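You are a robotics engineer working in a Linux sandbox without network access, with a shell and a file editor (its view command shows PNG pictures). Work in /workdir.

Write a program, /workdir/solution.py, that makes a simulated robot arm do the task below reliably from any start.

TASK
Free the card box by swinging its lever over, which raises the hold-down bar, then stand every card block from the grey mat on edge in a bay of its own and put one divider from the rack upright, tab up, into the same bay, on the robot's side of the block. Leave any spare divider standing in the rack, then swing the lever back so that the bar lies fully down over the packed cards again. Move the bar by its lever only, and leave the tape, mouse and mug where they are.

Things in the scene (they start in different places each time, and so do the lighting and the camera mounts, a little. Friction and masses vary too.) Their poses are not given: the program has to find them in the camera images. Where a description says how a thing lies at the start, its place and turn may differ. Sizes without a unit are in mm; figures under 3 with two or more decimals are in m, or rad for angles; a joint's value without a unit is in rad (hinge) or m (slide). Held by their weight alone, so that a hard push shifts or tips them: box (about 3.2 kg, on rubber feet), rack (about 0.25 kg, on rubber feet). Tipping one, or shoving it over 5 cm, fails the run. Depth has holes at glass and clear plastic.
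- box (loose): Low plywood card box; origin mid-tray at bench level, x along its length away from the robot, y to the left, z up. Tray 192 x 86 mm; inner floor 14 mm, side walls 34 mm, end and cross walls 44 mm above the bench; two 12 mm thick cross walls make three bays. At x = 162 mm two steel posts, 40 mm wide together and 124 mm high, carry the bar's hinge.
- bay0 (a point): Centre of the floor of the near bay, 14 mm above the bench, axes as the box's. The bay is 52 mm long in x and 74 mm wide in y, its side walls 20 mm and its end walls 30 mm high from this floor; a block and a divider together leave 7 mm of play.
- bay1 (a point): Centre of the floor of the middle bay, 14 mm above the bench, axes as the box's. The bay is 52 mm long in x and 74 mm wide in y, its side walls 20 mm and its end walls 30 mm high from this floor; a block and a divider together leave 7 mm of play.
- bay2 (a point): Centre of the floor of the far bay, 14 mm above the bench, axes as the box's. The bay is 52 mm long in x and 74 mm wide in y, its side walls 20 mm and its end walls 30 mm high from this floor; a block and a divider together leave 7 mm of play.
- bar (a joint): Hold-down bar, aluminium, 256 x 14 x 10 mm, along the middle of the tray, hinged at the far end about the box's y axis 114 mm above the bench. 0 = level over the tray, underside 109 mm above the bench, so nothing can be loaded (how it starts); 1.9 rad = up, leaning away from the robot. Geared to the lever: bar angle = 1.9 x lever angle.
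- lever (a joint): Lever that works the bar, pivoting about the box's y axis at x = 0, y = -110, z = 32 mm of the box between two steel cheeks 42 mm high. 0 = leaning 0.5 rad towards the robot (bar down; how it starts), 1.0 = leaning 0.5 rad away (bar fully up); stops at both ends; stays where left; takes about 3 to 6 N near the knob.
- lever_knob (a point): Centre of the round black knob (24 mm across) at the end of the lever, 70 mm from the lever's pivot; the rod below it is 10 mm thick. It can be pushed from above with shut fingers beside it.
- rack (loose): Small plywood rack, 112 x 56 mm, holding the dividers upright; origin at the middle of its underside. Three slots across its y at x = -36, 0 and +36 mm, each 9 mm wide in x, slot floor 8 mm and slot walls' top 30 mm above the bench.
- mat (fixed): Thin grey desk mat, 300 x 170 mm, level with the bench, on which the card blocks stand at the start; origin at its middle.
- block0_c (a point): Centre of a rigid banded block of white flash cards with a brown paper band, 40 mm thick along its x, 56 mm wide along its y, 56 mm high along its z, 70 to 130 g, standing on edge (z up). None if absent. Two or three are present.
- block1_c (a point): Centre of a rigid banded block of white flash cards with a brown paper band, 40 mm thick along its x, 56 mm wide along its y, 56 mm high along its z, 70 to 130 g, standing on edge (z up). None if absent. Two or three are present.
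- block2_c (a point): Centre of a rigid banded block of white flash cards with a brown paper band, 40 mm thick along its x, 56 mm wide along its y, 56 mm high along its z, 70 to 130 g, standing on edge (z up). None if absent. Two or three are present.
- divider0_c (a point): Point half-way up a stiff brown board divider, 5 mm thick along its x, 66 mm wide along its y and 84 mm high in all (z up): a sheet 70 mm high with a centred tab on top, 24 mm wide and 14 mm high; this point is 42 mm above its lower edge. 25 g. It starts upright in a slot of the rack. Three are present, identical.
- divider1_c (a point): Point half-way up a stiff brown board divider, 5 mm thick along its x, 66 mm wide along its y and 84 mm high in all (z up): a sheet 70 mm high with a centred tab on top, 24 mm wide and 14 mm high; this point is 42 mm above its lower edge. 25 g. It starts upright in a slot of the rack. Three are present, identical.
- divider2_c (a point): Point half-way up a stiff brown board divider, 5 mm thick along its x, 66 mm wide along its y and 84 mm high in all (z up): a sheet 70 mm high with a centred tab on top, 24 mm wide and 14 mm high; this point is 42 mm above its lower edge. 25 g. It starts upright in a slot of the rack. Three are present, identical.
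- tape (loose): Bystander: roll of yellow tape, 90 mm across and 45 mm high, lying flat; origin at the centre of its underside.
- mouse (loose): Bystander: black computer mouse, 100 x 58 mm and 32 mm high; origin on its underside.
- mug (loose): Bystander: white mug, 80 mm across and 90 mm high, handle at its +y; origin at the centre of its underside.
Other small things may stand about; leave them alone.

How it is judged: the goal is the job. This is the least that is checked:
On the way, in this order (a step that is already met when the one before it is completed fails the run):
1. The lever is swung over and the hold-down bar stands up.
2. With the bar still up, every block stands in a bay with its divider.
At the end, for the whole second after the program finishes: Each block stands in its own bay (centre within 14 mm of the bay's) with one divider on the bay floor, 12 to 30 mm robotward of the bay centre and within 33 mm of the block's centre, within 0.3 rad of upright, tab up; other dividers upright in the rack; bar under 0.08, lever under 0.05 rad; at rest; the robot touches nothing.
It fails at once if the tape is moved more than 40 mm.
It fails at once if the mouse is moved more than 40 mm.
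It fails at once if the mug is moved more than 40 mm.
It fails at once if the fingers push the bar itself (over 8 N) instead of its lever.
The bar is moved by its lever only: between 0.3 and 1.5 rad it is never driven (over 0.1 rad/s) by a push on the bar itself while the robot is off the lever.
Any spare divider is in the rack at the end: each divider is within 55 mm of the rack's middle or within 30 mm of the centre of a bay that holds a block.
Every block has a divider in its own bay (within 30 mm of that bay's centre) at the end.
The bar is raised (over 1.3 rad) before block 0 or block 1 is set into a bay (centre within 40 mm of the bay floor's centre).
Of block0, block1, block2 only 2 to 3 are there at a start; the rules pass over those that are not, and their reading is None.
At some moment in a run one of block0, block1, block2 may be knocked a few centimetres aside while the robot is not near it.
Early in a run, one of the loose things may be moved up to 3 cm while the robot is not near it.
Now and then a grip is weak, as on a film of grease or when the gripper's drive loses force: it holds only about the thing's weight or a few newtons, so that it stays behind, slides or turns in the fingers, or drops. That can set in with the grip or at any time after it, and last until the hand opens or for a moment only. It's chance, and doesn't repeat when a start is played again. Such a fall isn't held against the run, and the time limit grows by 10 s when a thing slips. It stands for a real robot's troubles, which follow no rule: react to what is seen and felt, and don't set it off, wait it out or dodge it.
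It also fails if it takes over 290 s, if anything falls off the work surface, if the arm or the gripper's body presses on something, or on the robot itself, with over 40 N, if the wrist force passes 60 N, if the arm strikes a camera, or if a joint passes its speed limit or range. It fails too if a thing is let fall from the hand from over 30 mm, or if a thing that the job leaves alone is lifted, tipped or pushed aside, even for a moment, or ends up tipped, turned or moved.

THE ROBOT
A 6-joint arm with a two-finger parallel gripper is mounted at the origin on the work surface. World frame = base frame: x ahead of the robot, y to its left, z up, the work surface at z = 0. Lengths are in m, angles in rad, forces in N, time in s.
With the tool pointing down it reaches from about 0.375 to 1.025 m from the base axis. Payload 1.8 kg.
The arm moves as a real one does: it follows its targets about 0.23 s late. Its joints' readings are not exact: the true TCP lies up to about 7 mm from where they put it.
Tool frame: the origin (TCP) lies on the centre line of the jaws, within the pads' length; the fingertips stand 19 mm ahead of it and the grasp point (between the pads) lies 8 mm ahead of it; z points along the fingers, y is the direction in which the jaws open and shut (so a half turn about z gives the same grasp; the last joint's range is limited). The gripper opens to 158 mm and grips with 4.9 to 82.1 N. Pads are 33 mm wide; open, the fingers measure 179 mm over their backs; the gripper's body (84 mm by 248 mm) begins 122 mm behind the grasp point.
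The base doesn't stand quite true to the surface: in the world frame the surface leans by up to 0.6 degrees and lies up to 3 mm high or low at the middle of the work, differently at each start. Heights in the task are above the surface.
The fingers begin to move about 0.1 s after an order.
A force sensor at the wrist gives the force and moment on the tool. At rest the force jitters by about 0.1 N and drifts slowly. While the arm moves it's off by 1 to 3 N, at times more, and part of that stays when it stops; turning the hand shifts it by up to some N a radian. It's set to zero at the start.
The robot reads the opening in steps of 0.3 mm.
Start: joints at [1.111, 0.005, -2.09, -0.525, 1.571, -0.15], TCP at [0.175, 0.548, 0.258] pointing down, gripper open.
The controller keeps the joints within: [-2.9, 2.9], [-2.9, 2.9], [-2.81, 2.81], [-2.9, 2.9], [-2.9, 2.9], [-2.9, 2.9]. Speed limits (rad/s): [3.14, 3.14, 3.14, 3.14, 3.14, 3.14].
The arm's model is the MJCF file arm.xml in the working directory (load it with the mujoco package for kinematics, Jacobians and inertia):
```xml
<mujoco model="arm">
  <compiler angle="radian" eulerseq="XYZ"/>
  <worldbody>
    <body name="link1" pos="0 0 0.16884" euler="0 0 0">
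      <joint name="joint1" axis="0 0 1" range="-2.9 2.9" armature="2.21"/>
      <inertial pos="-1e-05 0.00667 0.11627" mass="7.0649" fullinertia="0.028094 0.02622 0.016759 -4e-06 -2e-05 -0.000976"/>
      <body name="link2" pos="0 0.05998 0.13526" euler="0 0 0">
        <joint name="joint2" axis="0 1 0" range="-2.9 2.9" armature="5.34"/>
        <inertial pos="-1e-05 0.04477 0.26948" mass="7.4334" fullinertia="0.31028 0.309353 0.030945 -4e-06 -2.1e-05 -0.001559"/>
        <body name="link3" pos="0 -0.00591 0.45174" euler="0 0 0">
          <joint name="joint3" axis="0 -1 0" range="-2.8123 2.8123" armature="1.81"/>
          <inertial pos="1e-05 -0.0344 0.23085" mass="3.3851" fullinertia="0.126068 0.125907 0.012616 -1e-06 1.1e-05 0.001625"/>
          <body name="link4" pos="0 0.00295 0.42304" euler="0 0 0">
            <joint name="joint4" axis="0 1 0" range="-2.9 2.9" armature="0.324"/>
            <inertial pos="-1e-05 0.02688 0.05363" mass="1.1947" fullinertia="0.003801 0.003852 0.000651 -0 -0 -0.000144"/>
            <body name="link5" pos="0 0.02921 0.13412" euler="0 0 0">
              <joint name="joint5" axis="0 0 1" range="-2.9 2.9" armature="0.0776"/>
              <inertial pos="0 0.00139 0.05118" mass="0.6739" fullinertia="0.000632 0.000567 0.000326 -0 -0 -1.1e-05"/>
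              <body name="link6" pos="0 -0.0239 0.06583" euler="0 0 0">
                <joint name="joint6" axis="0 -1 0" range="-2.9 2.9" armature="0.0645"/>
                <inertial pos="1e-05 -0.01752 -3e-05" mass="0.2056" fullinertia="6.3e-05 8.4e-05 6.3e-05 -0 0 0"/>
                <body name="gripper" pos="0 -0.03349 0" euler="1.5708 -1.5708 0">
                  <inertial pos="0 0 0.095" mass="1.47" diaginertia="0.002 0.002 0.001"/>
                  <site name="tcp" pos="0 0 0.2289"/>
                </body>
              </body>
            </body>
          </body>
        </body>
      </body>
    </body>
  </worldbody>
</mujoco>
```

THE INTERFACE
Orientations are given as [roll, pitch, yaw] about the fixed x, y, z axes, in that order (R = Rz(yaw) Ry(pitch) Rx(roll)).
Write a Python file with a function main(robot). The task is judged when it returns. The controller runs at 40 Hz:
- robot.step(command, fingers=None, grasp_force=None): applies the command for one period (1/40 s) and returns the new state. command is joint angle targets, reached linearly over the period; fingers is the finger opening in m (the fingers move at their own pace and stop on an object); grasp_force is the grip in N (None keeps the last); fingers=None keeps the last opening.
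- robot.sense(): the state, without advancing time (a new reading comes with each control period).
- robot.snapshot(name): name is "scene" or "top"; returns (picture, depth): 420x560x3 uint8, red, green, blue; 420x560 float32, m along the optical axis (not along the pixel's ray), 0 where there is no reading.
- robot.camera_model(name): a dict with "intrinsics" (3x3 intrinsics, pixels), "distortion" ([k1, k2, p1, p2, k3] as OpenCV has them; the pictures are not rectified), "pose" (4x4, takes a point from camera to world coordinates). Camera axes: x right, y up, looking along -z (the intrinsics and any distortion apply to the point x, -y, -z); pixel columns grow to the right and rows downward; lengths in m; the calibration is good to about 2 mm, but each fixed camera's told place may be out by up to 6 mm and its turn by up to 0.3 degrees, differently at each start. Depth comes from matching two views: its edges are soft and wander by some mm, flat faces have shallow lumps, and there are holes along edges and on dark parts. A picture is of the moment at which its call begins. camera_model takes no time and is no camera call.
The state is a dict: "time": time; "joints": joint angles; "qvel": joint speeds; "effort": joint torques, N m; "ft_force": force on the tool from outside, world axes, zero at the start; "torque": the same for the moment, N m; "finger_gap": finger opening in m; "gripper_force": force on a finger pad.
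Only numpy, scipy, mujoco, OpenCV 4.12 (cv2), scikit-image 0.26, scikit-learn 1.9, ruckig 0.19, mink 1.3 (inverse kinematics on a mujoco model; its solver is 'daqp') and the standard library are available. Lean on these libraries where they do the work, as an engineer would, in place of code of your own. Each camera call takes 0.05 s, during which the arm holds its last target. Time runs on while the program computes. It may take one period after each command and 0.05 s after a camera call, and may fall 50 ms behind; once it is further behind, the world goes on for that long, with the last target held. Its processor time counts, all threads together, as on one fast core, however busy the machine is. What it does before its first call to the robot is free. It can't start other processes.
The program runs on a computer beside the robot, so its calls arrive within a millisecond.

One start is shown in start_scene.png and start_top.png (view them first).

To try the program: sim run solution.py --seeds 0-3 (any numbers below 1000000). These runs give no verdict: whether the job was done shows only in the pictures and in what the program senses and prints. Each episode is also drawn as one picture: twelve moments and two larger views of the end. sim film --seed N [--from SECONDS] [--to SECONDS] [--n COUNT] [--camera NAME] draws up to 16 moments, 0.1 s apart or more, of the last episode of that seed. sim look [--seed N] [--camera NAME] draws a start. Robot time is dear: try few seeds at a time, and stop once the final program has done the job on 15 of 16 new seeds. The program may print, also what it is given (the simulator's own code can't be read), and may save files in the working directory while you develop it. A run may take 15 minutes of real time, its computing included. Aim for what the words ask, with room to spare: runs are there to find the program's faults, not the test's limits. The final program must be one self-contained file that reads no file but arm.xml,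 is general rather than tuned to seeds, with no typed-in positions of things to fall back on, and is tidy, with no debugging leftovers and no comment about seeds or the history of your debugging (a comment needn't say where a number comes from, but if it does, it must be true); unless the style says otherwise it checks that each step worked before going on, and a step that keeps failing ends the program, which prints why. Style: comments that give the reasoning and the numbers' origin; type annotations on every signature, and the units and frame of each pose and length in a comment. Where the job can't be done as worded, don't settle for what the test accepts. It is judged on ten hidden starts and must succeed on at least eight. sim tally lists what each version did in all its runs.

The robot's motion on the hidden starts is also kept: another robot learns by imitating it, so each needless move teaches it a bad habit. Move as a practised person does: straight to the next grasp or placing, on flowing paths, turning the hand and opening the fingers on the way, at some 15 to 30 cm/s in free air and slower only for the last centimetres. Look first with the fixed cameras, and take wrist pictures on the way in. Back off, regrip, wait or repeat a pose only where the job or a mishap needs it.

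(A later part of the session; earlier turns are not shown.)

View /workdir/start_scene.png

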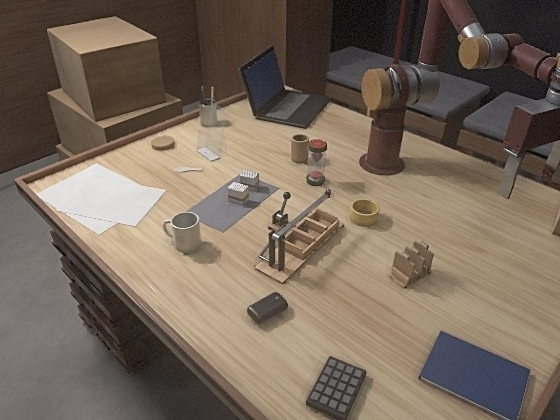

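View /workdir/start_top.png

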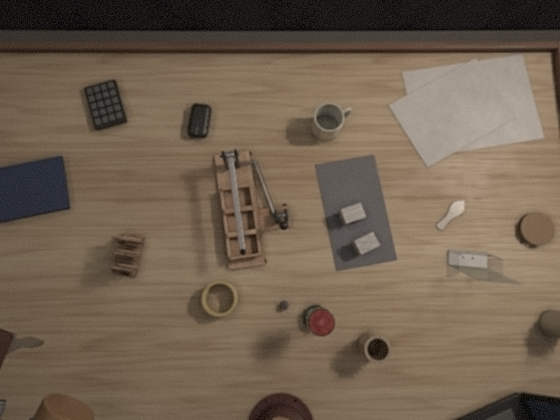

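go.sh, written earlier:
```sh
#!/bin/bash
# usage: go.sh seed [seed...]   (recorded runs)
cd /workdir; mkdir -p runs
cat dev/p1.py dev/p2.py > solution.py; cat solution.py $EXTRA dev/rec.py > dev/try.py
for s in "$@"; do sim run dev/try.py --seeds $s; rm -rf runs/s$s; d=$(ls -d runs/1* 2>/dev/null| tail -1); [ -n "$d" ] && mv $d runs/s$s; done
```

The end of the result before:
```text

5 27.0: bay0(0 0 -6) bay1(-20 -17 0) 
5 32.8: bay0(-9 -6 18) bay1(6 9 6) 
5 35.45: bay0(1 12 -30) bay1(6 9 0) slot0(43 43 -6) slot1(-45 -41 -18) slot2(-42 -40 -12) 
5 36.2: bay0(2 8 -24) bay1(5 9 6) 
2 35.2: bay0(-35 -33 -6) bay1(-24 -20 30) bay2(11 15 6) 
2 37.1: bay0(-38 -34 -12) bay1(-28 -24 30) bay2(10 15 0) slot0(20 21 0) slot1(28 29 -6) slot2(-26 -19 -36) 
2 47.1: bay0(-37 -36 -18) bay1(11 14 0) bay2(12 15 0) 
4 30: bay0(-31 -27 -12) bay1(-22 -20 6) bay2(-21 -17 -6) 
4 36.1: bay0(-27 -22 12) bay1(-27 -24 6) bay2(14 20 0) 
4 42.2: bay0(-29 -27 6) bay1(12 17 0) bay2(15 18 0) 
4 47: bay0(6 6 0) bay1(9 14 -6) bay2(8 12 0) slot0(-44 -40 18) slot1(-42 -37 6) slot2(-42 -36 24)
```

```bash
cd /workdir; wc -l dev/p*.py; cat dev/p2.py
```

```bash
cd /workdir; sed -n 1,420p dev/p3.py
```

```bash
cd /workdir; sed -n 421,900p dev/p3.py
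```

```bash
cd /workdir; cat dev/p1.py
```

```bash
cd /workdir; cat dev/go.sh dev/rec.py dev/x_drop.py dev/end.py dev/v.py dev/sh.py; sim tally
```

```text
  483 dev/p1.py
  333 dev/p2.py
  762 dev/p3.py
 1578 total


# ------------------------------------------------------------------------------------ motion
# A "place" of the hand is (x, y, z, yaw, tilt): the TCP in the bench frame (m), the tool's heading,
# and its tilt about the jaws' axis (rad; 0 points straight down). At yaw 0 the jaws open along y.

PERIOD = 1 / 40  # s
LEAD = 4  # periods: aiming this far ahead undoes 0.1 s of the arm's 0.23 s lag
FREE_SPEED, NEAR_SPEED = 0.27, 0.05  # m/s: in free air, and for the last centimetres
SENSOR = 0.245  # m from the TCP back to the point the moment refers to, measured by pushing the lever
TURN_ARM = 0.19  # m: a turn counts as travel at this radius, which makes 1.4 rad/s in free air


def tool_pose(place: Array) -> Array:
    """Tool pose (bench) for a place of the hand."""
    return planar(*place[:4]) @ rigid((0, place[4], 0)) @ rigid((np.pi, 0, 0))


def place_of(tool: Array) -> Array:
    """The hand's place for a tool pose (bench)."""
    return np.r_[tool[:3, 3], np.arctan2(tool[0, 1], -tool[1, 1]), np.arctan2(-tool[2, 0], -tool[2, 2])]


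def progress(length: float, speed: float) -> Array:
    """Share of a move of this length (m) done after each period, jerk-limited, from rest to rest."""
    request, path = ruckig.InputParameter(1), ruckig.Trajectory(1)
    request.target_position = [max(length, 1e-5)]
    # Gentle enough (m/s2, m/s3) not to fling what hangs from the fingers.
    request.max_velocity, request.max_acceleration, request.max_jerk = [speed], [1.0], [7.0]
    ruckig.Ruckig(1).calculate(request, path)
    times = np.minimum(np.arange(1, path.duration / PERIOD + 1) * PERIOD, path.duration)
    return np.array([path.at_time(time)[0][0] for time in times]) / request.target_position[0]


def line(change: Sequence[float], speed: float) -> Array:
    """Offsets of the hand's place, period by period, for a straight move by the given change."""
    change = np.r_[change, np.zeros(5 - len(change))]
    length = max(np.linalg.norm(change[:3]), TURN_ARM * np.linalg.norm(change[3:]))
    return progress(length, speed)[:, None] * change


class Arm:
    """Plays a plan of places, one per period. Moves are added on top of each other, so they blend."""

    def __init__(self, robot: Any, calibration: Calibration) -> None:
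        self.robot, self.calibration = robot, calibration
        self.state = robot.sense()
        self.targets = self.state["joints"]
        self.errors = calibration.errors
        self.plan = self.place()[None]  # the first row is the place last commanded
        self.wrenches = [np.zeros(6)]  # the latest wrist readings: force (N), moment (N m), world axes
        self.opening: float | None = None  # m
        self.squeeze: float | None = None  # N
        self.watch: Callable[[], None] | None = None  # called after every period; may raise a Mishap

    def tool(self) -> Array:
        """The tool's pose (bench) as measured now."""
        return self.calibration.tool(self.state["joints"])

    def place(self) -> Array:
        """The hand's place as measured now."""
        return place_of(self.calibration.tool(self.state["joints"], self.errors))

    def left(self) -> int:
        """Periods until the plan is played out."""
        return len(self.plan) - 1

    def add(self, offsets: Array, delay: int = 0) -> int:
        """Add a move that begins after so many periods; returns the periods until it ends."""
        begin = max(int(delay), 0) + 1
        end = begin + len(offsets)
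        self.plan = np.pad(self.plan, ((0, max(end - len(self.plan), 0)), (0, 0)), "edge")
        self.plan[begin:end] += offsets
        self.plan[end:] += offsets[-1]
        return end - 1

    def tick(self, periods: int = 1) -> None:
        """Advance along the plan and command the arm for one period."""
        self.plan = self.plan[min(periods, self.left()):]
        self.errors = self.errors + 0.2 * (self.calibration.errors - self.errors)  # no jolts from updates
        aim = self.plan[0] + LEAD * (self.plan[min(1, self.left())] - self.plan[0])
        self.targets = self.calibration.joints(tool_pose(aim), self.targets, self.errors)
        self.state = self.robot.step(self.targets, fingers=self.opening, grasp_force=self.squeeze)
        self.wrenches = self.wrenches[-11:] + [np.r_[self.state["ft_force"], self.state["torque"]]]
        if self.watch:
            self.watch()

    def snapshot(self, camera: Camera) -> View:
        """Take a picture without breaking stride: the target held meanwhile is the middle one of three."""
        self.tick(2)
        view = View(camera, *self.robot.snapshot(camera.name), self.state["joints"])
        self.tick(2)
        return view

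    def run(self, until: int = 0, stop: Callable[[], bool] = lambda: False) -> bool:
        """Play the plan until so many periods are left; False if stop() cuts it short."""
        while self.left() > until:
            self.tick()
            if stop():
                return False
        return True

    def settle(self, within: float, stop: Callable[[], bool] = lambda: False) -> bool:
        """Play the plan out and let the lagging arm come within a distance (m) of its end."""
        if not self.run(stop=stop):
            return False
        for _ in range(20):
            if np.linalg.norm(self.place()[:3] - self.plan[-1, :3]) < within:
                break
            self.tick()
            if stop():
                return False
        return True

    def feeler(self, limit: float) -> Callable[[], bool]:
        """A test for a push on the hand beyond the limit (N), counted from the present reading."""
        zero = np.median(self.wrenches, axis=0)
        return lambda: bool(np.linalg.norm((np.mean(self.wrenches[-2:], axis=0) - zero)[:3]) > limit)

    def contact(self, depth: float) -> Array:
        """Where (x, y from the tool's axis; bench axes, m) the latest push acts, this far (m) below the TCP."""
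        force, moment = np.split(self.wrenches[-1] - np.median(self.wrenches[:8], axis=0), 2)
        below = SENSOR + depth
        return np.array([-moment[1] - below * force[0], moment[0] - below * force[1]]) / max(force[2], 1.0)

    def halt(self) -> None:
        """Drop the plan and stay where the hand is now, which takes the load off a contact."""
        self.plan = np.r_[self.place()[:3], self.plan[0, 3:]][None]

    def brake(self) -> None:
        """Drop the plan and come to rest smoothly, within 0.3 s from full speed."""
        step = self.plan[min(1, self.left())] - self.plan[0]
        periods = 2 + int(10 * np.linalg.norm(step[:3]) / (FREE_SPEED * PERIOD))
        self.plan = self.plan[0] + np.r_[0, np.cumsum(np.linspace(1, 0, periods))][:, None] * step


# ------------------------------------------------------------------------- things on the bench

def mean_support(edge_sets: Sequence[Edges], pose: Array) -> float:
    """Mean saturated contrast (0 to 1) of the edges with their shape at a pose; few edges count for less."""
    return sum(edges.support(edges.offsets(pose)) for edges in edge_sets) / (sum(len(edges.points) for edges in edge_sets) + 4)


class Thing:
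    """An upright thing whose pose (bench) is followed from picture to picture."""

    def __init__(self, shape: Shape, pose: Array, band: tuple[float, float], turn: float) -> None:
        """band: the heights (m) that show it best; turn: about how well (rad) depth tells its yaw."""
        self.shape, self.pose, self.band, self.turn = shape, pose, band, turn
        self.edges: list[Edges] = []

    def score(self, views: Sequence[View]) -> float:
        """How well the depth agrees with the present pose, up to 1."""
        return search(views, self.shape, self.pose[:3, 3], (3 * MM,) * 2, np.array([yaw_of(self.pose)]), self.band)[0][1]

    def seek(self, views: Sequence[View], reach: float) -> tuple[Array, float]:
        """Best rough pose within reach (m) of the present one, and its score."""
        yaws = yaw_of(self.pose) + self.turn * np.arange(-2, 3)
        return search(views, self.shape, self.pose[:3, 3], (reach, reach), yaws, self.band)[0]

    def measure(self, views: Sequence[View], screens: Sequence[Screen] = (), rough: Array | None = None) -> None:
        """Fit the edges in new views, around the present pose and around another rough one, if given.

        Older views keep their say unless the new ones fit clearly better somewhere else.
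        """
        self.refit()
        fits = []
        for start in [self.pose] if rough is None else [self.pose, rough]:
            edge_sets = [Edges(view, self.shape, start, screens) for view in views]
            fits.append((edge_sets, fit(edge_sets, start, {0: 7 * MM, 1: 7 * MM, 5: self.turn})))
        edge_sets, pose = max(fits, key=lambda pair: mean_support(*pair))
        if not self.edges or mean_support(edge_sets, pose) > mean_support(fits[0][0], self.pose) + 0.06:
            if self.edges: print('shifted',len(self.shape.parts),(pose-self.pose)[:2,3]*1e3,yaw_of(pose)-yaw_of(self.pose),mean_support(edge_sets, pose), mean_support(fits[0][0], self.pose))
            self.pose, self.edges = pose, edge_sets
        else:
            self.edges = self.edges[:2] + self.edges[2:][-4:] + fits[0][0]
        self.refit()

    def refit(self) -> None:
        """Bring the pose in line with the latest calibration."""
        if self.edges:
            self.pose = fit(self.edges, self.pose, {0: 1.5 * MM, 1: 1.5 * MM, 5: self.turn / 5}, 3)


class Relief:
    """Height map (m) of what stands on the bench, on a grid in the bench frame."""

    CELL, CORNER, SIZE = 3 * MM, np.array([-0.1, -0.9]), (600, 440)  # rows run along y, columns along x

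    def __init__(self, points: Array = np.zeros((0, 3)), things: Iterable[Screen] = ()) -> None:
        self.heights = np.zeros(self.SIZE, np.float32)
        np.maximum.at(self.heights, self.cells(points), points[:, 2])
        parts = [apply(pose, corners) for shape, pose in things for corners in shape.corners]
        layer = np.zeros_like(self.heights)
        for corners in sorted(parts, key=lambda corners: corners[:, 2].max()):
            outline = np.round((corners[:, :2] - self.CORNER) / self.CELL * 16).astype(np.int32)
            cv2.fillConvexPoly(layer, cv2.convexHull(outline), float(corners[:, 2].max()), shift=4)
        self.heights = np.maximum(self.heights, layer)

    def cells(self, points: Array) -> tuple[Array, Array]:
        """Rows and columns under bench points."""
        index = np.rint((points[..., :2] - self.CORNER) / self.CELL).astype(int)
        return np.clip(index[..., 1], 0, self.SIZE[0] - 1), np.clip(index[..., 0], 0, self.SIZE[1] - 1)

    def grown(self, margin: float) -> Relief:
        """Widen everything by a margin (m), in place."""
        width = 2 * round(margin / self.CELL) + 1
        self.heights = cv2.dilate(self.heights, cv2.getStructuringElement(cv2.MORPH_ELLIPSE, (width, width)))
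        return self

    def room(self, points: Array) -> Array:
        """Least height (m) above the relief within each set (the last but one axis) of bench points."""
        return (points[..., 2] - self.heights[self.cells(points)]).min(-1)


BOX_BAND, RACK_BAND, BLOCK_BAND = (26 * MM, 60 * MM), (40 * MM, 110 * MM), (34 * MM, 70 * MM)
PACKED_BAND = (56 * MM, 84 * MM)  # for a block in a bay
REACH_CENTRE, REACH = np.array([0.65, 0, 0]), (0.36, 0.6)  # m, bench: the area that the arm can work in


def knob_centre(lever: Any) -> Array:
    """Centre of the knob (box frame, m) at a lever angle (rad), or at each of several."""
    lean = np.asarray(lever) - LEVER_LEAN
    return LEVER_PIVOT + LEVER_LENGTH * np.stack([np.sin(lean), 0 * lean, np.cos(lean)], -1)


def bar_line(angle: float) -> Array:
    """Points along the bar's middle (box frame, m) at a bar angle (rad)."""
    return BAR_HINGE + np.linspace(0, BAR_LENGTH, 87)[:, None] * (-np.cos(angle), 0, np.sin(angle))


@functools.lru_cache
def finger_shape(gap: float) -> Shape:
    """Both fingers in the tool frame at an opening (m)."""
    inner = gap / 2 / MM
    return Shape([cuboid(-16.5, 16.5, y, y + 10.5, -114, 19) for y in (inner, -inner - 10.5)], piece=50 * MM)


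# The housing with the fingers' carriers, and the bracket seen on its -x side; tool frame.
HAND_BODY = Shape([cuboid(-25, 25, -124, 124, -229, -114), cuboid(-59, -25, -15, 15, -145, -114)], piece=60 * MM)


def outline(shape: Shape) -> Array:
    """Corners and points along the edges of a shape (n x 3, own frame, m)."""
    return np.vstack([shape.corners.reshape(-1, 3), shape.points.reshape(-1, 3)])


def leaning(slot: int, lean: float) -> Array:
    """Pose in the rack's frame of a divider that leans (rad, towards +x) about the middle of its slot's depth."""
    middle = (SLOT_WALL_TOP - SLOT_FLOOR) / 2
    return rigid((0, lean, 0), (SLOT_X[slot], 0, SLOT_FLOOR + middle)) @ planar(0, 0, -middle)


def find_fallen(views: Sequence[View], shape: Shape, known: Relief, near: Array) -> Array | None:
    """Pose (bench) of a block or divider that has dropped near a point (m), however it lies.

    The top view (the first) shows patches that rise above the known relief. Each patch's largest
    plane is tried as each kind of face the thing has, and the pictures' edges pick the winner.
    """
    cloud = views[0].cloud()
    cloud = cloud[(np.linalg.norm(cloud[:, :2] - near[:2], axis=1) < 0.25) & (cloud[:, 2] < 0.15)]
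    rise = known.room(cloud[:, None])
    cloud, rise = cloud[rise > DIVIDER_THICKNESS / 2], rise[rise > DIVIDER_THICKNESS / 2]
    mask = cv2.morphologyEx((Relief(cloud).heights > 0).astype(np.uint8), cv2.MORPH_CLOSE, np.ones((2, 2), np.uint8))
    labels = cv2.connectedComponents(cv2.morphologyEx(mask, cv2.MORPH_OPEN, np.ones((5, 5), np.uint8)))[1][known.cells(cloud)]
    bulk = np.bincount(labels, np.minimum(rise, 8 * MM) * (labels > 0), minlength=1)
    # Each face's frame: origin at its middle, z out of it. The period (rad) is that of its symmetry.
    if shape is BLOCK:
        faces = [(planar(0, 0, -BLOCK_HEIGHT), np.pi),
                 (rigid((0, np.pi / 2, 0), (-BLOCK_HEIGHT / 2, 0, -BLOCK_THICKNESS / 2)), np.pi / 2)]
    else:
        faces = [(rigid((0, np.pi / 2, 0), (-38 * MM, 0, -DIVIDER_THICKNESS / 2)), 2 * np.pi)]
    best, best_support = None, 0.3
    for label in np.argsort(-bulk)[:3]:
        patch = cloud[labels == label]
        if label == 0 or len(patch) < 100:
            continue
        frame = main_plane(patch)
        for face, period in faces:
            laid = shape.moved(face)
            lowest = laid.parts[:, 0, 2].min()
            level = frame[2, 2] == 1 and abs(frame[2, 3] + lowest) < 4 * MM
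            if frame[2, 3] + lowest * frame[2, 2] < -4 * MM:  # it would reach into the bench
                continue
            for yaw in np.arange(0, period, np.pi / 12):
                start = (planar(*frame[:2, 3], -lowest) if level else frame) @ planar(0, 0, 0, yaw)
                edge_sets = [Edges(view, laid, start) for view in views]
                pose = fit(edge_sets, start, {0: 12 * MM, 1: 12 * MM, 5: 0.15})
                support = mean_support(edge_sets, pose)
                if support > best_support:
                    best, best_support = pose @ face, support
        print('patch',len(patch),frame[:3,3]*1e3,frame[:3,2],best_support)
    return best


def divider_votes(views: Sequence[View], seat: Array, in_rack: bool) -> tuple[float, float, float]:
    """Evidence for a divider in the plane of a seat (bench pose), in a slot or beside a block.

    Points spread over the sheet vote for a pose where the depth shows a surface at them, and
    against it where a camera sees through them. Returns the votes for standing properly, the most
    votes for any pose, and that pose's offset (m) along the seat's y.
    """
    sheet = np.array([(0, y, z) for y in range(-28, 29, 8) for z in (35, 47, 58, 66)] + [(0, y, 79) for y in (-7, 0, 7)]) * MM
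    middle = planar(0, 0, 40 * MM)
    leans = (-0.15, 0, 0.15) if in_rack else (-0.08, 0)
    turned = np.array([[apply(rigid((0, lean, 0)) @ middle @ rigid((roll, 0, 0)), sheet - middle[:3, 3]) for lean in leans]
                       for roll in (0, -0.3, 0.3, -0.6, 0.6)])
    shifts = np.array([(0, y, z) for z in (3, 11, 19) for y in range(-36, 37, 6)]) * MM
    local = turned[:, :, None] + shifts[:, None]
    exposed = local[..., 2] > (30 * MM if in_rack else BLOCK_HEIGHT + 6 * MM)  # lower down, any surface would do
    votes = np.zeros(local.shape[:3])
    for view in views:
        behind = np.nan_to_num(view.behind(apply(seat, local).reshape(-1, len(sheet), 3)), nan=-1).reshape(exposed.shape)
        votes += (np.maximum(1 - (behind / (18 * MM)) ** 2, 0) * exposed - 0.7 * (behind > 30 * MM)).sum(3)
    proper = votes[0][:, (abs(shifts[:, 1]) < 7 * MM) & (shifts[:, 2] < 4 * MM)].max()
    print('votes',proper,votes.max(),shifts[votes.max((0, 1)).argmax(), 1])
    return float(proper), float(votes.max()), float(shifts[votes.max((0, 1)).argmax(), 1])


def main_plane(points: Array) -> Array:
    """Frame (bench) in the middle of the largest plane among bench points, with z out of it, upwards."""
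    triples = points[np.random.default_rng(0).integers(len(points), size=(150, 3))]
    normals = np.cross(triples[:, 1] - triples[:, 0], triples[:, 2] - triples[:, 0])
    normals /= np.linalg.norm(normals, axis=1, keepdims=True) + 1e-12
    on_plane = abs(((points - triples[:, :1]) * normals[:, None]).sum(2)) < 3 * MM
    inliers = points[on_plane[(on_plane.sum(1) * (abs(normals[:, 2]) > 0.3)).argmax()]]
    normal = np.linalg.svd(inliers - inliers.mean(0), full_matrices=False)[2][2]
    axis = np.cross((0, 0, 1), normal * np.sign(normal[2]))
    slope = np.arcsin(min(np.linalg.norm(axis), 1))
    # The depth's lumps tilt a small face by up to about 0.1 rad, so less than that counts as level.
    return rigid(axis / np.sin(slope) * slope if slope > 0.12 else (0, 0, 0), inliers.mean(0))
```

```text
# --------------------------------------------------------------------------------------- job

BLOCK_BITE, DIVIDER_BITE = 30 * MM, 24 * MM  # of the fingertips; in a bay they clear the walls and the block
BLOCK_SEAT = 4.5 * MM  # beyond the bay's centre: 1.5 mm from the far wall, leaving the gap for the divider
CLEARANCE = 18 * MM  # over whatever the hand passes
TRIES = 4  # for each step


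class Mishap(Exception):
    """A step went wrong in a way that another try can mend."""


@dataclass
class Load:
    """What the hand holds."""
    shape: Shape
    width: float  # m, between the pads
    grip: Array  # its pose in the tool frame
    source: Array  # the hand's place where it was taken
    release: float  # m, the opening that lets it go


@dataclass
class Grasp:
    """A way to take a standing block from above."""
    block: Thing
    crosswise: bool  # across its thickness instead of its width
    bite: float  # m, of the fingertips below its top
    spare: float  # m, of opening beyond the block

    @property
    def width(self) -> float:
        """The block's size between the pads (m)."""
        return BLOCK_THICKNESS if self.crosswise else BLOCK_WIDTH

    @property
    def opening(self) -> float:
        """The finger opening (m) on the way down."""
        return self.width + self.spare

    def place(self) -> Array:
        """The hand's place."""
        tcp = apply(self.block.pose, (0, 0, BLOCK_HEIGHT - self.bite + FINGERTIP))
        return np.r_[tcp, half_turn(yaw_of(self.block.pose) + np.pi / 2 * self.crosswise), 0]


class Job:
    """The packing job, and what is known about the bench."""

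    def __init__(self, robot: Any, kinematics: Kinematics) -> None:
        self.cameras = {name: Camera(name, robot.camera_model(name)) for name in CAMERAS}
        self.calibration = Calibration(self.cameras, kinematics)
        self.hand_doubt = 16 * MM  # how far the hand may be from where it is thought to be
        self.lever = 0.0  # rad
        self.load: Load | None = None
        self.lost: list[tuple[Shape, Array]] = []  # what has dropped, and about where (bench, m)
        self.fallen: list[Screen] = []  # a dropped thing that has been found, while the hand goes to it
        self.packed: dict[int, Array] = {}  # poses of the blocks in the box's frame, by bay
        self.divided: dict[int, Array] = {}  # likewise for the dividers
        self.leans = {0: 0.0, 1: 0.0, 2: 0.0}  # rad, of the dividers in the rack, by slot
        joints = robot.sense()["joints"]
        self.views = [View(camera, *robot.snapshot(name), joints) for name, camera in self.cameras.items()]
        self.box, self.blocks, self.rack = self.survey(self.views)
        self.clutter, self.fittings = self.survey_rest(self.views[0])
        self.spots = [block.pose for block in self.blocks]  # places on the mat (bench) with room for the hand
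        self.arm = Arm(robot, self.calibration)

    # ---- looking

    def survey(self, views: list[View]) -> tuple[Thing, list[Thing], Thing]:
        """Find the box, the blocks and the rack in the first pictures, and make both cameras agree on them."""
        for view in views:
            self.calibration.see_bench(view)
        pose, score = search(views[:1], BOX_SHUT, REACH_CENTRE, REACH, np.arange(-0.7, 0.71, 0.07), BOX_BAND)[0]
        if score < 0.2:
            raise Failure("the card box is not to be seen")
        box = Thing(BOX_SHUT, pose, BOX_BAND, 0.05)
        # Blocks were seen to score 0.7 or more, and other things below 0.5.
        found = search(views[:1], BLOCK, REACH_CENTRE, REACH, np.arange(-1.5, 1.6, 0.2), BLOCK_BAND, 3)
        print('box',score,'blocks',np.array([s for p,s in found]))
        blocks = [Thing(BLOCK, pose, BLOCK_BAND, 0.18) for pose, score in found if score > 0.58]
        if len(blocks) < 2:
            raise Failure("fewer than two card blocks are to be seen")
        for thing in [*blocks, box]:
            singles = [Thing(thing.shape, thing.seek([view], 18 * MM)[0], thing.band, thing.turn) for view in views]
            for single, view in zip(singles, views):
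                single.measure([view])
            thing.pose, thing.edges = singles[0].pose, singles[0].edges + singles[1].edges
            self.calibration.see_thing(thing.edges, thing.pose)
        # Thin dividers show poorly in the depth, where the mug can rival them; but they are brown.
        found = search(views, FULL_RACK, REACH_CENTRE, REACH, np.arange(-1.5, 1.6, 0.15), RACK_BAND, 4)
        sheets = np.array([(x, y, 0.06) for x in SLOT_X for y in (-0.02, 0, 0.02)])
        print('rack',[(round(s,2),round(views[1].brownness(apply(p, sheets)),2)) for p,s in found])
        pose, score = max(found, key=lambda pair: pair[1] + min(views[1].brownness(apply(pair[0], sheets)), 0.15))
        if score < 0.3:
            raise Failure("the rack with its dividers is not to be seen")
        rack = Thing(FULL_RACK, pose, RACK_BAND, 0.1)
        rack.pose = rack.seek(views, 6 * MM)[0]
        rack.measure(views)
        return box, blocks, rack

    def survey_rest(self, top: View) -> tuple[Array, Array]:
        """Points (m) on the bystanders, in the bench frame, and on the lever's linkage, in the box's frame."""
        cloud = top.cloud(2)
        cloud = cloud[(cloud[:, 2] > 7 * MM) & (cloud[:, 2] < 0.22)]  # above the noise, below the arm
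        hand = self.calibration.tool(top.joints)[:2, 3]
        cloud = cloud[np.linalg.norm(cloud[:, :2] - hand, axis=1) > 0.13]  # its edges smear down to the bench
        local = apply(np.linalg.inv(self.box.pose), cloud)
        on_linkage = ((local[:, :2] > (-0.05, -0.15)) & (local[:, :2] < (0.18, -0.05))).all(1) & (local[:, 1] > 0.4 * local[:, 0] - 0.16)
        fittings, cloud = local[on_linkage & (local[:, 2] < 45 * MM)], cloud[~on_linkage]
        for thing in [self.box, self.rack, *self.blocks]:
            local = apply(np.linalg.inv(thing.pose), cloud)[:, :2]
            low, high = thing.shape.parts[:, 0, :2].min(0), thing.shape.parts[:, 1, :2].max(0)
            cloud = cloud[((local < low - 18 * MM) | (local > high + 18 * MM)).any(1)]  # depth smears edges
        return cloud, fittings

    def look(self) -> list[View]:
        """Take a picture with each camera (top, scene), and refine the calibration on the hand in them."""
        views = {}
        for name in ("scene", "top"):  # the scene camera shows more of the housing, so it leads
            views[name] = self.arm.snapshot(self.cameras[name])
            a=self.arm.tool()
            if self.calibration.see_hand(views[name], self.hand_doubt):
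                self.hand_doubt = self.hand_doubt / 2 if self.hand_doubt > 6 * MM else 0.0
            dd=(self.arm.tool()-a)[:3,3]*1e3
            if abs(dd).max()>1.2: print('hand',name,dd)
        self.arm.tick()
        self.views = [views[name] for name in CAMERAS]
        return self.views

    def contents(self) -> list[Screen]:
        """The blocks and dividers in the box."""
        return [(shape, self.box.pose @ pose) for shape, poses in ((BLOCK, self.packed), (DIVIDER, self.divided))
                for pose in poses.values()]

    def relief(self, margin: float, without: Thing | None = None) -> Relief:
        """Everything known to stand on the bench, save one thing, widened by a margin (m)."""
        knob = knob_centre(self.lever) + KNOB_RADIUS * np.array([(x, y, 1) for x, y in np.ndindex(3, 3)]) * 0.8 - (0.8 * KNOB_RADIUS, 0.8 * KNOB_RADIUS, -0.2 * KNOB_RADIUS)
        bar = [bar_line(BAR_UP * self.lever) + (0, y, 5 * MM) for y in (-6 * MM, 0, 6 * MM)]
        things = [(thing.shape, thing.pose) for thing in [self.box, *self.blocks] if thing is not without]
        things += [(RACK_BODY, self.rack.pose), *self.contents(), *self.fallen]
        things += [(DIVIDER, self.rack.pose @ leaning(slot, lean)) for slot, lean in self.leans.items()]
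        points = np.vstack([self.clutter, apply(self.box.pose, np.vstack([self.fittings, knob, *bar]))])
        return Relief(points, things).grown(margin)

    def follow(self, thing: Thing, views: Sequence[View], screens: Sequence[Screen] = ()) -> None:
        """Update the pose of a thing that someone may have shifted by a few centimetres."""
        rough = thing.seek(views, 40 * MM)[0]
        self.arm.tick()
        far = np.linalg.norm(apply(rough, (0.05, 0, 0)) - apply(thing.pose, (0.05, 0, 0))) > 5 * MM
        thing.measure(views, [*self.contents(), *screens], rough if far else None)
        self.arm.tick()

    def find_standing(self, views: Sequence[View], near: Array, known: Sequence[Thing]) -> Array | None:
        """Rough pose (bench) of a block that stands on the bench near a point (m) and is none of the known ones."""
        found = search(views, BLOCK, np.r_[near[:2], 0], (0.09, 0.09), np.arange(-1.5, 1.6, 0.2), BLOCK_BAND, 3)
        print('standing',[(p[:2,3]-near[:2],round(s,2)) for p,s in found])
        for pose, score in found:
            top = apply(pose, [[(x, y, BLOCK_HEIGHT) for x in (-0.008, 0.008) for y in (-0.015, 0, 0.015)]])
            level = any(np.median(np.nan_to_num(abs(view.heights(top) - BLOCK_HEIGHT), nan=1)) < 7 * MM for view in views)
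            if score > 0.55 and level and all(np.linalg.norm(pose[:2, 3] - other.pose[:2, 3]) > 25 * MM for other in known):
                return pose
        return None

    def follow_block(self, block: Thing, views: Sequence[View]) -> None:
        """Update the pose of a loose block, which may have been knocked aside."""
        if block.score(views) < 0.6 and block.pose[2, 3] == 0:
            self.arm.tick()
            pose = self.find_standing(views, block.pose[:3, 3], [other for other in self.blocks if other is not block])
            if pose is None:
                self.blocks.remove(block)
                self.lost.append((BLOCK, block.pose[:3, 3]))
                raise Mishap("a block is no longer standing where it was")
            block.pose, block.edges = pose, []
        self.arm.tick()
        block.measure(views, [(self.box.shape, self.box.pose)])

    def measure_leans(self, views: Sequence[View]) -> None:
        """Note which dividers lean in their slots: once jostled they tip by up to 0.18 rad."""
        for slot in self.leans:
            screens = [(RACK_BODY, self.rack.pose)] + [(DIVIDER, self.rack.pose @ leaning(other, lean))
                                                       for other, lean in self.leans.items() if other != slot]
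            edge_sets = [Edges(view, DIVIDER, self.rack.pose @ leaning(slot, 0), screens) for view in views]
            leans = np.linspace(-0.2, 0.2, 21)
            support = np.array([mean_support(edge_sets, self.rack.pose @ leaning(slot, lean)) for lean in leans])
            self.leans[slot] = float(leans[np.argmax(support + 0.04 * (abs(leans) < 0.01))])
            print('lean',slot,self.leans[slot],support.max(),support[10])
            self.arm.tick()

    def measure_lever(self, views: Sequence[View]) -> float:
        """The lever's angle (rad) to about 0.05, from where the depth shows the bar."""
        levers = np.linspace(0, 1, 21)
        points = apply(self.box.pose, [bar_line(BAR_UP * lever)[40:-8] for lever in levers])
        behind = np.nan_to_num(np.hstack([view.behind(points) for view in views]), nan=-1)
        votes = np.maximum(1 - abs(behind - 5 * MM) / (30 * MM), 0).sum(1) - (behind > 60 * MM).sum(1)
        print('lever votes',levers[votes.argmax()],np.sort(votes)[-3:])
        return float(levers[votes.argmax()])

    def divider_in(self, pose: Array, views: Sequence[View]) -> bool | None:
        """Whether a divider's tab is seen about where it would be at this pose (bench); None if hidden."""
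        window = apply(pose, [[(x, y, DIVIDER_HEIGHT - 7 * MM) for x in np.linspace(-14, 14, 11) * MM]
                              for y in np.linspace(-12, 12, 7) * MM])
        out=[]
        for view in views:
            heights = view.heights(window) - pose[2, 3]
            near = heights < DIVIDER_HEIGHT + 15 * MM  # not a hole, nor something in front
            out.append(np.median(np.where(near, heights, 0).max(1))*1e3 if near.mean() > 0.6 else np.nan)
        print('ridge',np.array(out))
        for view in views:
            heights = view.heights(window) - pose[2, 3]
            near = heights < DIVIDER_HEIGHT + 15 * MM  # not a hole, nor something in front
            if near.mean() > 0.6:  # blur lowers the thin tab, but not to a block's height
                return bool(np.median(np.where(near, heights, 0).max(1)) > BLOCK_HEIGHT + 7 * MM)
        return None

    def check_box(self, views: Sequence[View]) -> None:
        """Make sure that what was put into the box is there, and that each block leaves room for a divider."""
        for bay, pose in list(self.divided.items()):
            if self.divider_in(self.box.pose @ pose, views) is False:
                del self.divided[bay]
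                self.lost.append((DIVIDER, apply(self.box.pose, pose[:3, 3])))
                raise Mishap(f"no divider is to be seen in bay {bay}")
        for bay in self.packed.keys() - self.divided.keys():
            pose = self.box.pose @ self.packed[bay]
            top = apply(pose, [[(x, y, BLOCK_HEIGHT) for x in (-0.009, 0, 0.009) for y in (-0.017, 0, 0.017)]])
            off = views[0].heights(top) - top[..., 2]
            print('neg',end=' ') if 0 else self.divider_in(self.box.pose @ planar(BAY_X[bay]-.02,0,BAY_FLOOR),views) and print('FALSE POSITIVE')
            if (off < 0.1).all() and (abs(off) > 8 * MM).sum() > 3:
                del self.packed[bay]
                self.lost.append((BLOCK, pose[:3, 3]))
                raise Mishap(f"the block in bay {bay} is not standing on its floor")

    def check_load(self, view: View) -> None:
        """Look whether the load has slid or turned between the pads, and note where it now sits."""
        load, tool = self.load, self.calibration.tool(view.joints)
        pose = tool @ load.grip
        screens = [(finger_shape(load.width), tool), (self.box.shape, self.box.pose), *self.contents()]
        edges = Edges(view, BANDED_BLOCK if load.shape is BLOCK else DIVIDER, pose, screens)
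        # A load slides down and swings about the jaws' axis; it hardly moves sideways.
        pads = planar(*apply(np.linalg.inv(load.grip), (0, 0, 7 * MM)))
        edges.points = edges.points - pads[:3, 3]
        seen = fit([edges], pose @ pads, {2: 22 * MM, 3 + int(abs(load.grip[1, :3]).argmax()): 0.25}, 31)
        gain = mean_support([edges], seen) - mean_support([edges], pose @ pads)
        change = np.linalg.inv(pose) @ seen @ np.linalg.inv(pads)
        print('in hand',change[:3,3]*1e3,cv2.Rodrigues(change[:3,:3])[0].ravel(),len(edges.points),mean_support([edges],seen),gain)
        if gain > 0.1 and np.linalg.norm(change[:3, 3]) > 5 * MM and change[2, 3] < 4 * MM:  # beyond this look's noise
            load.grip = load.grip @ change
            print('slid')

    # ---- moving about

    def hand_points(self, opening: float) -> Array:
        """Points (tool frame, m) outlining the hand at an opening (m), and its load."""
        fingers = outline(finger_shape(opening))
        parts = [outline(HAND_BODY), fingers]
        if self.load:
            parts.append(apply(self.load.grip, outline(self.load.shape)))
        return np.vstack(parts)

    def safe_heights(self, places: Array) -> Array:
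        """Lowest TCP height (m, bench) at each place with hand and load clear of everything below."""
        gap = self.load.width if self.load else max(self.arm.opening or 0, self.arm.state["finger_gap"])
        points = self.hand_points(gap)
        tips = points[points[:, 2] == FINGERTIP]
        points = np.vstack([points, tips * (1, 0.5, 1), tips * (1, 0, 1)])  # nothing may pass between the fingers
        room = self.relief(12 * MM).room(np.array([apply(tool_pose(place), points) for place in places[::2]]))
        return places[:, 2] - np.repeat(room, 2)[:len(places)] + CLEARANCE

    def set_off(self, goal: Array, gently: float = 6 * MM) -> None:
        """Plan a rise, gentle at first (m), and a level move to above the goal as soon as obstacles allow."""
        arm = self.arm
        start, begin = arm.plan[-1], arm.left()
        level = line((goal - start) * (1, 1, 0, 1, 1), FREE_SPEED)
        needed = self.safe_heights(start + level)
        arch = 10 * MM if self.load else 22 * MM  # room to round the corners; less with a load, which could drop
        climb = max(needed.max(), goal[2]) + arch - start[2]
        if climb <= arch:  # already high enough: glide there
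            arm.add(line(np.r_[goal[:2] - start[:2], climb, goal[3:] - start[3:]], FREE_SPEED), begin)
            return
        # Joint friction makes the hand veer by some mm if it shoots up from rest, so it eases off first.
        gently = min(gently, climb)
        arm.add(line((0, 0, climb - gently), FREE_SPEED), arm.add(line((0, 0, gently), 0.8 * NEAR_SPEED), begin) - 6)
        needed[np.linalg.norm(level * (1, 1, 0, 0.04, 0.04), axis=1) < 1 * MM] = 0  # still in line with the start
        wait = np.searchsorted(arm.plan[begin + 1:, 2], needed) - np.arange(len(level))
        arm.add(level, begin + max(wait.max(), 0))

    def come_down(self, goal: Array, slow: float, speed: float) -> None:
        """Plan the descent to the goal, the last stretch (m) at a low speed (m/s), correcting the aim first."""
        arm = self.arm
        arm.add(line((goal - arm.plan[-1]) * (1, 1, 0, 1, 1), FREE_SPEED))
        drop = arm.plan[-1, 2] - goal[2]
        slow = min(slow, drop)
        fast, creep = -line((0, 0, drop - slow), FREE_SPEED), -line((0, 0, slow), speed)
        needed = self.safe_heights(arm.plan)
        allowed = np.searchsorted(-fast[:, 2], arm.plan[:, 2] - needed)  # periods of descent at each moment
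        aside = np.linalg.norm((arm.plan - goal) * (1, 1, 0, 0.04, 0.04), axis=1) > 1 * MM
        wait = (np.arange(len(needed)) - allowed)[aside].max(initial=0)
        arm.add(creep, max(arm.add(fast, wait) - 7, wait))  # the overlap keeps the hand from pausing in between

    def approach(self, goal: Callable[[], Array], opening: float, update: Callable[[list[View]], None], slow: float) -> bool:
        """Go to a place that depends on what is seen, with a last look on the way in; False if the hand meets something."""
        arm = self.arm
        self.set_off(goal())
        start = arm.plan[0]
        arm.run(until=24, stop=lambda: bool(np.linalg.norm(arm.plan[0, :2] - start[:2]) > 10 * MM))  # clear of the last thing
        arm.opening = opening
        for periods in (65, 24) if self.hand_doubt else (24,):  # twice while the hand is yet to be found
            arm.run(until=periods)
            update(self.look())
        self.come_down(goal(), slow, 1.5 * NEAR_SPEED)  # slow enough to stop if a fingertip lands on the thing
        arm.run(until=30)
        if arm.settle(2.5 * MM, stop=arm.feeler(7)):
            return True
        arm.halt()
        return False

    def grip(self, width: float, squeeze: float) -> list[View]:
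        """Shut the fingers with a force (N) on something of this width (m); returns the pictures taken meanwhile."""
        self.arm.opening, self.arm.squeeze = 0.0, squeeze
        views = self.look()
        for _ in range(30):
            if self.arm.state["gripper_force"] > 0.9 * squeeze:
                break
            self.arm.tick()
        if not self.holds(width):
            raise Mishap(f"the fingers shut to {self.arm.state['finger_gap'] / MM:.0f} mm, not {width / MM:.0f} mm")
        return views

    def holds(self, width: float) -> bool:
        """Whether the finger opening matches this width (m)."""
        return abs(self.arm.state["finger_gap"] - width) < min(4 * MM, width / 2)

    def take(self, shape: Shape, width: float, pose: Array, release: float) -> None:
        """Note that the thing which stood at a pose (bench) is now in the hand, and watch over the grip."""
        grip = np.linalg.inv(self.arm.tool()) @ pose
        print('grip',grip[:3,3]*1e3)
        # The jaws centre it, and square it to the pads.
        axis = grip[:3, int(abs(grip[1, :3]).argmax())]
        centre = apply(grip, (0, 0, shape.parts[:, 1, 2].max() / 2))
        grip = rigid(np.cross(axis * np.sign(axis[1]), (0, 1, 0)), centre * (1, 0, 1)) @ rigid(shift=-centre) @ grip
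        self.load = Load(shape, width, grip, self.arm.plan[-1].copy(), release)
        self.arm.watch = self.watch_grip

    def watch_grip(self) -> None:
        """Raise a Mishap if the load has gone, or if the grip fails while it can still be set back."""
        arm, load = self.arm, self.load
        if not self.holds(load.width):
            self.lost.append((load.shape, arm.place()[:3]))
            arm.opening, arm.watch, self.load = load.release, None, None
            raise Mishap("the load has slipped from the fingers")
        if arm.state["gripper_force"] < 0.5 * arm.squeeze and np.linalg.norm(arm.plan[0] - load.source) < 18 * MM:
            arm.watch = None
            arm.brake()
            arm.add(line(load.source - arm.plan[-1], NEAR_SPEED), arm.left())
            arm.settle(1.5 * MM, stop=arm.feeler(5))
            arm.halt()
            self.lost.append((load.shape, load.source[:3]))
            self.let_go()
            raise Mishap("the grip went weak, so the load was set back")

    def let_go(self) -> None:
        """Open the fingers, taking pictures meanwhile."""
        arm, load = self.arm, self.load
        arm.opening, arm.watch, self.load = load.release, None, None
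        self.look()
        for _ in range(20):
            if arm.state["finger_gap"] > load.width + 6 * MM:
                break
            arm.tick()

    def place_for(self, pose: Array) -> Array:
        """The hand's place that puts the load at a pose (bench)."""
        return place_of(pose @ np.linalg.inv(self.load.grip))

    def lower(self, entry: Array, seat: Array, rim: float) -> Array | None:
        """Lower the load in line with the entry pose, and once past the rim (m above the floor) into the seat.

        Both poses (bench) are those of the load on the floor. If it meets something on the way,
        returns where (x, y from the tool's axis; bench axes, m).
        """
        arm = self.arm
        goal = self.place_for(entry) + (0, 0, 0.5 * MM, 0, 0)  # a hair short, so that nothing is under load at release
        slow = min(rim + 8 * MM, 48 * MM)
        self.come_down(goal, slow, NEAR_SPEED)
        arm.add(line(self.place_for(seat) - self.place_for(entry), 0.02), np.argmax(arm.plan[:, 2] < goal[2] + rim - 3 * MM))
        # The wrist reading is only quiet once the arm has slowed down.
        quiet = arm.left() - int(np.argmax(arm.plan[:, 2] < goal[2] + slow - 14 * MM))
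        if arm.run(until=quiet, stop=arm.feeler(7)) and arm.settle(0.7 * MM, stop=arm.feeler(4)):
            return None
        contact = arm.contact(arm.place()[2] - (arm.tool() @ self.load.grip)[2, 3])
        arm.halt()
        return contact

    def deliver(self, aim: Callable[[], tuple[Array, Array]], rim: float, lowest_wall: float, gently: float = 6 * MM,
                update: Callable[[list[View]], None] = lambda views: None) -> Array:
        """Carry the load to the (entry, seat) poses that aim() gives, and let it go; returns its pose (bench).

        The rim and the lowest wall that it could land on are heights (m) above the seat's floor.
        """
        arm, shift = self.arm, np.zeros(3)
        self.set_off(self.place_for(aim()[0]), gently)
        update(self.views)
        for attempt in range(TRIES + 1):
            arm.run(until=30)
            self.check_load(self.look()[1])
            self.follow(self.box, self.views)
            entry, seat = (pose @ rigid(shift=shift) for pose in aim())
            contact = self.lower(entry, seat, rim)
            pose = arm.tool() @ self.load.grip
            height = pose[2, 3] - seat[2, 3]
            print('lowered',apply(np.linalg.inv(seat),pose[:3,3])*1e3,None if contact is None else contact*1e3)
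            if height < lowest_wall - 3 * MM:  # a load that slid hangs lower, so this can only be the floor
                self.let_go()
                return pose
            # It stands on a wall: move away from where it pushed back. A divider is too thin for
            # that to tell along x, but there the height says whether it met the block or the end wall.
            x, y = contact @ seat[:2, :2]
            if height < lowest_wall + 5 * MM and abs(y) > 15 * MM and self.load.width != DIVIDER_WIDTH:
                shift[1] -= np.sign(y) * 3 * MM
            elif self.load.shape is BLOCK:
```

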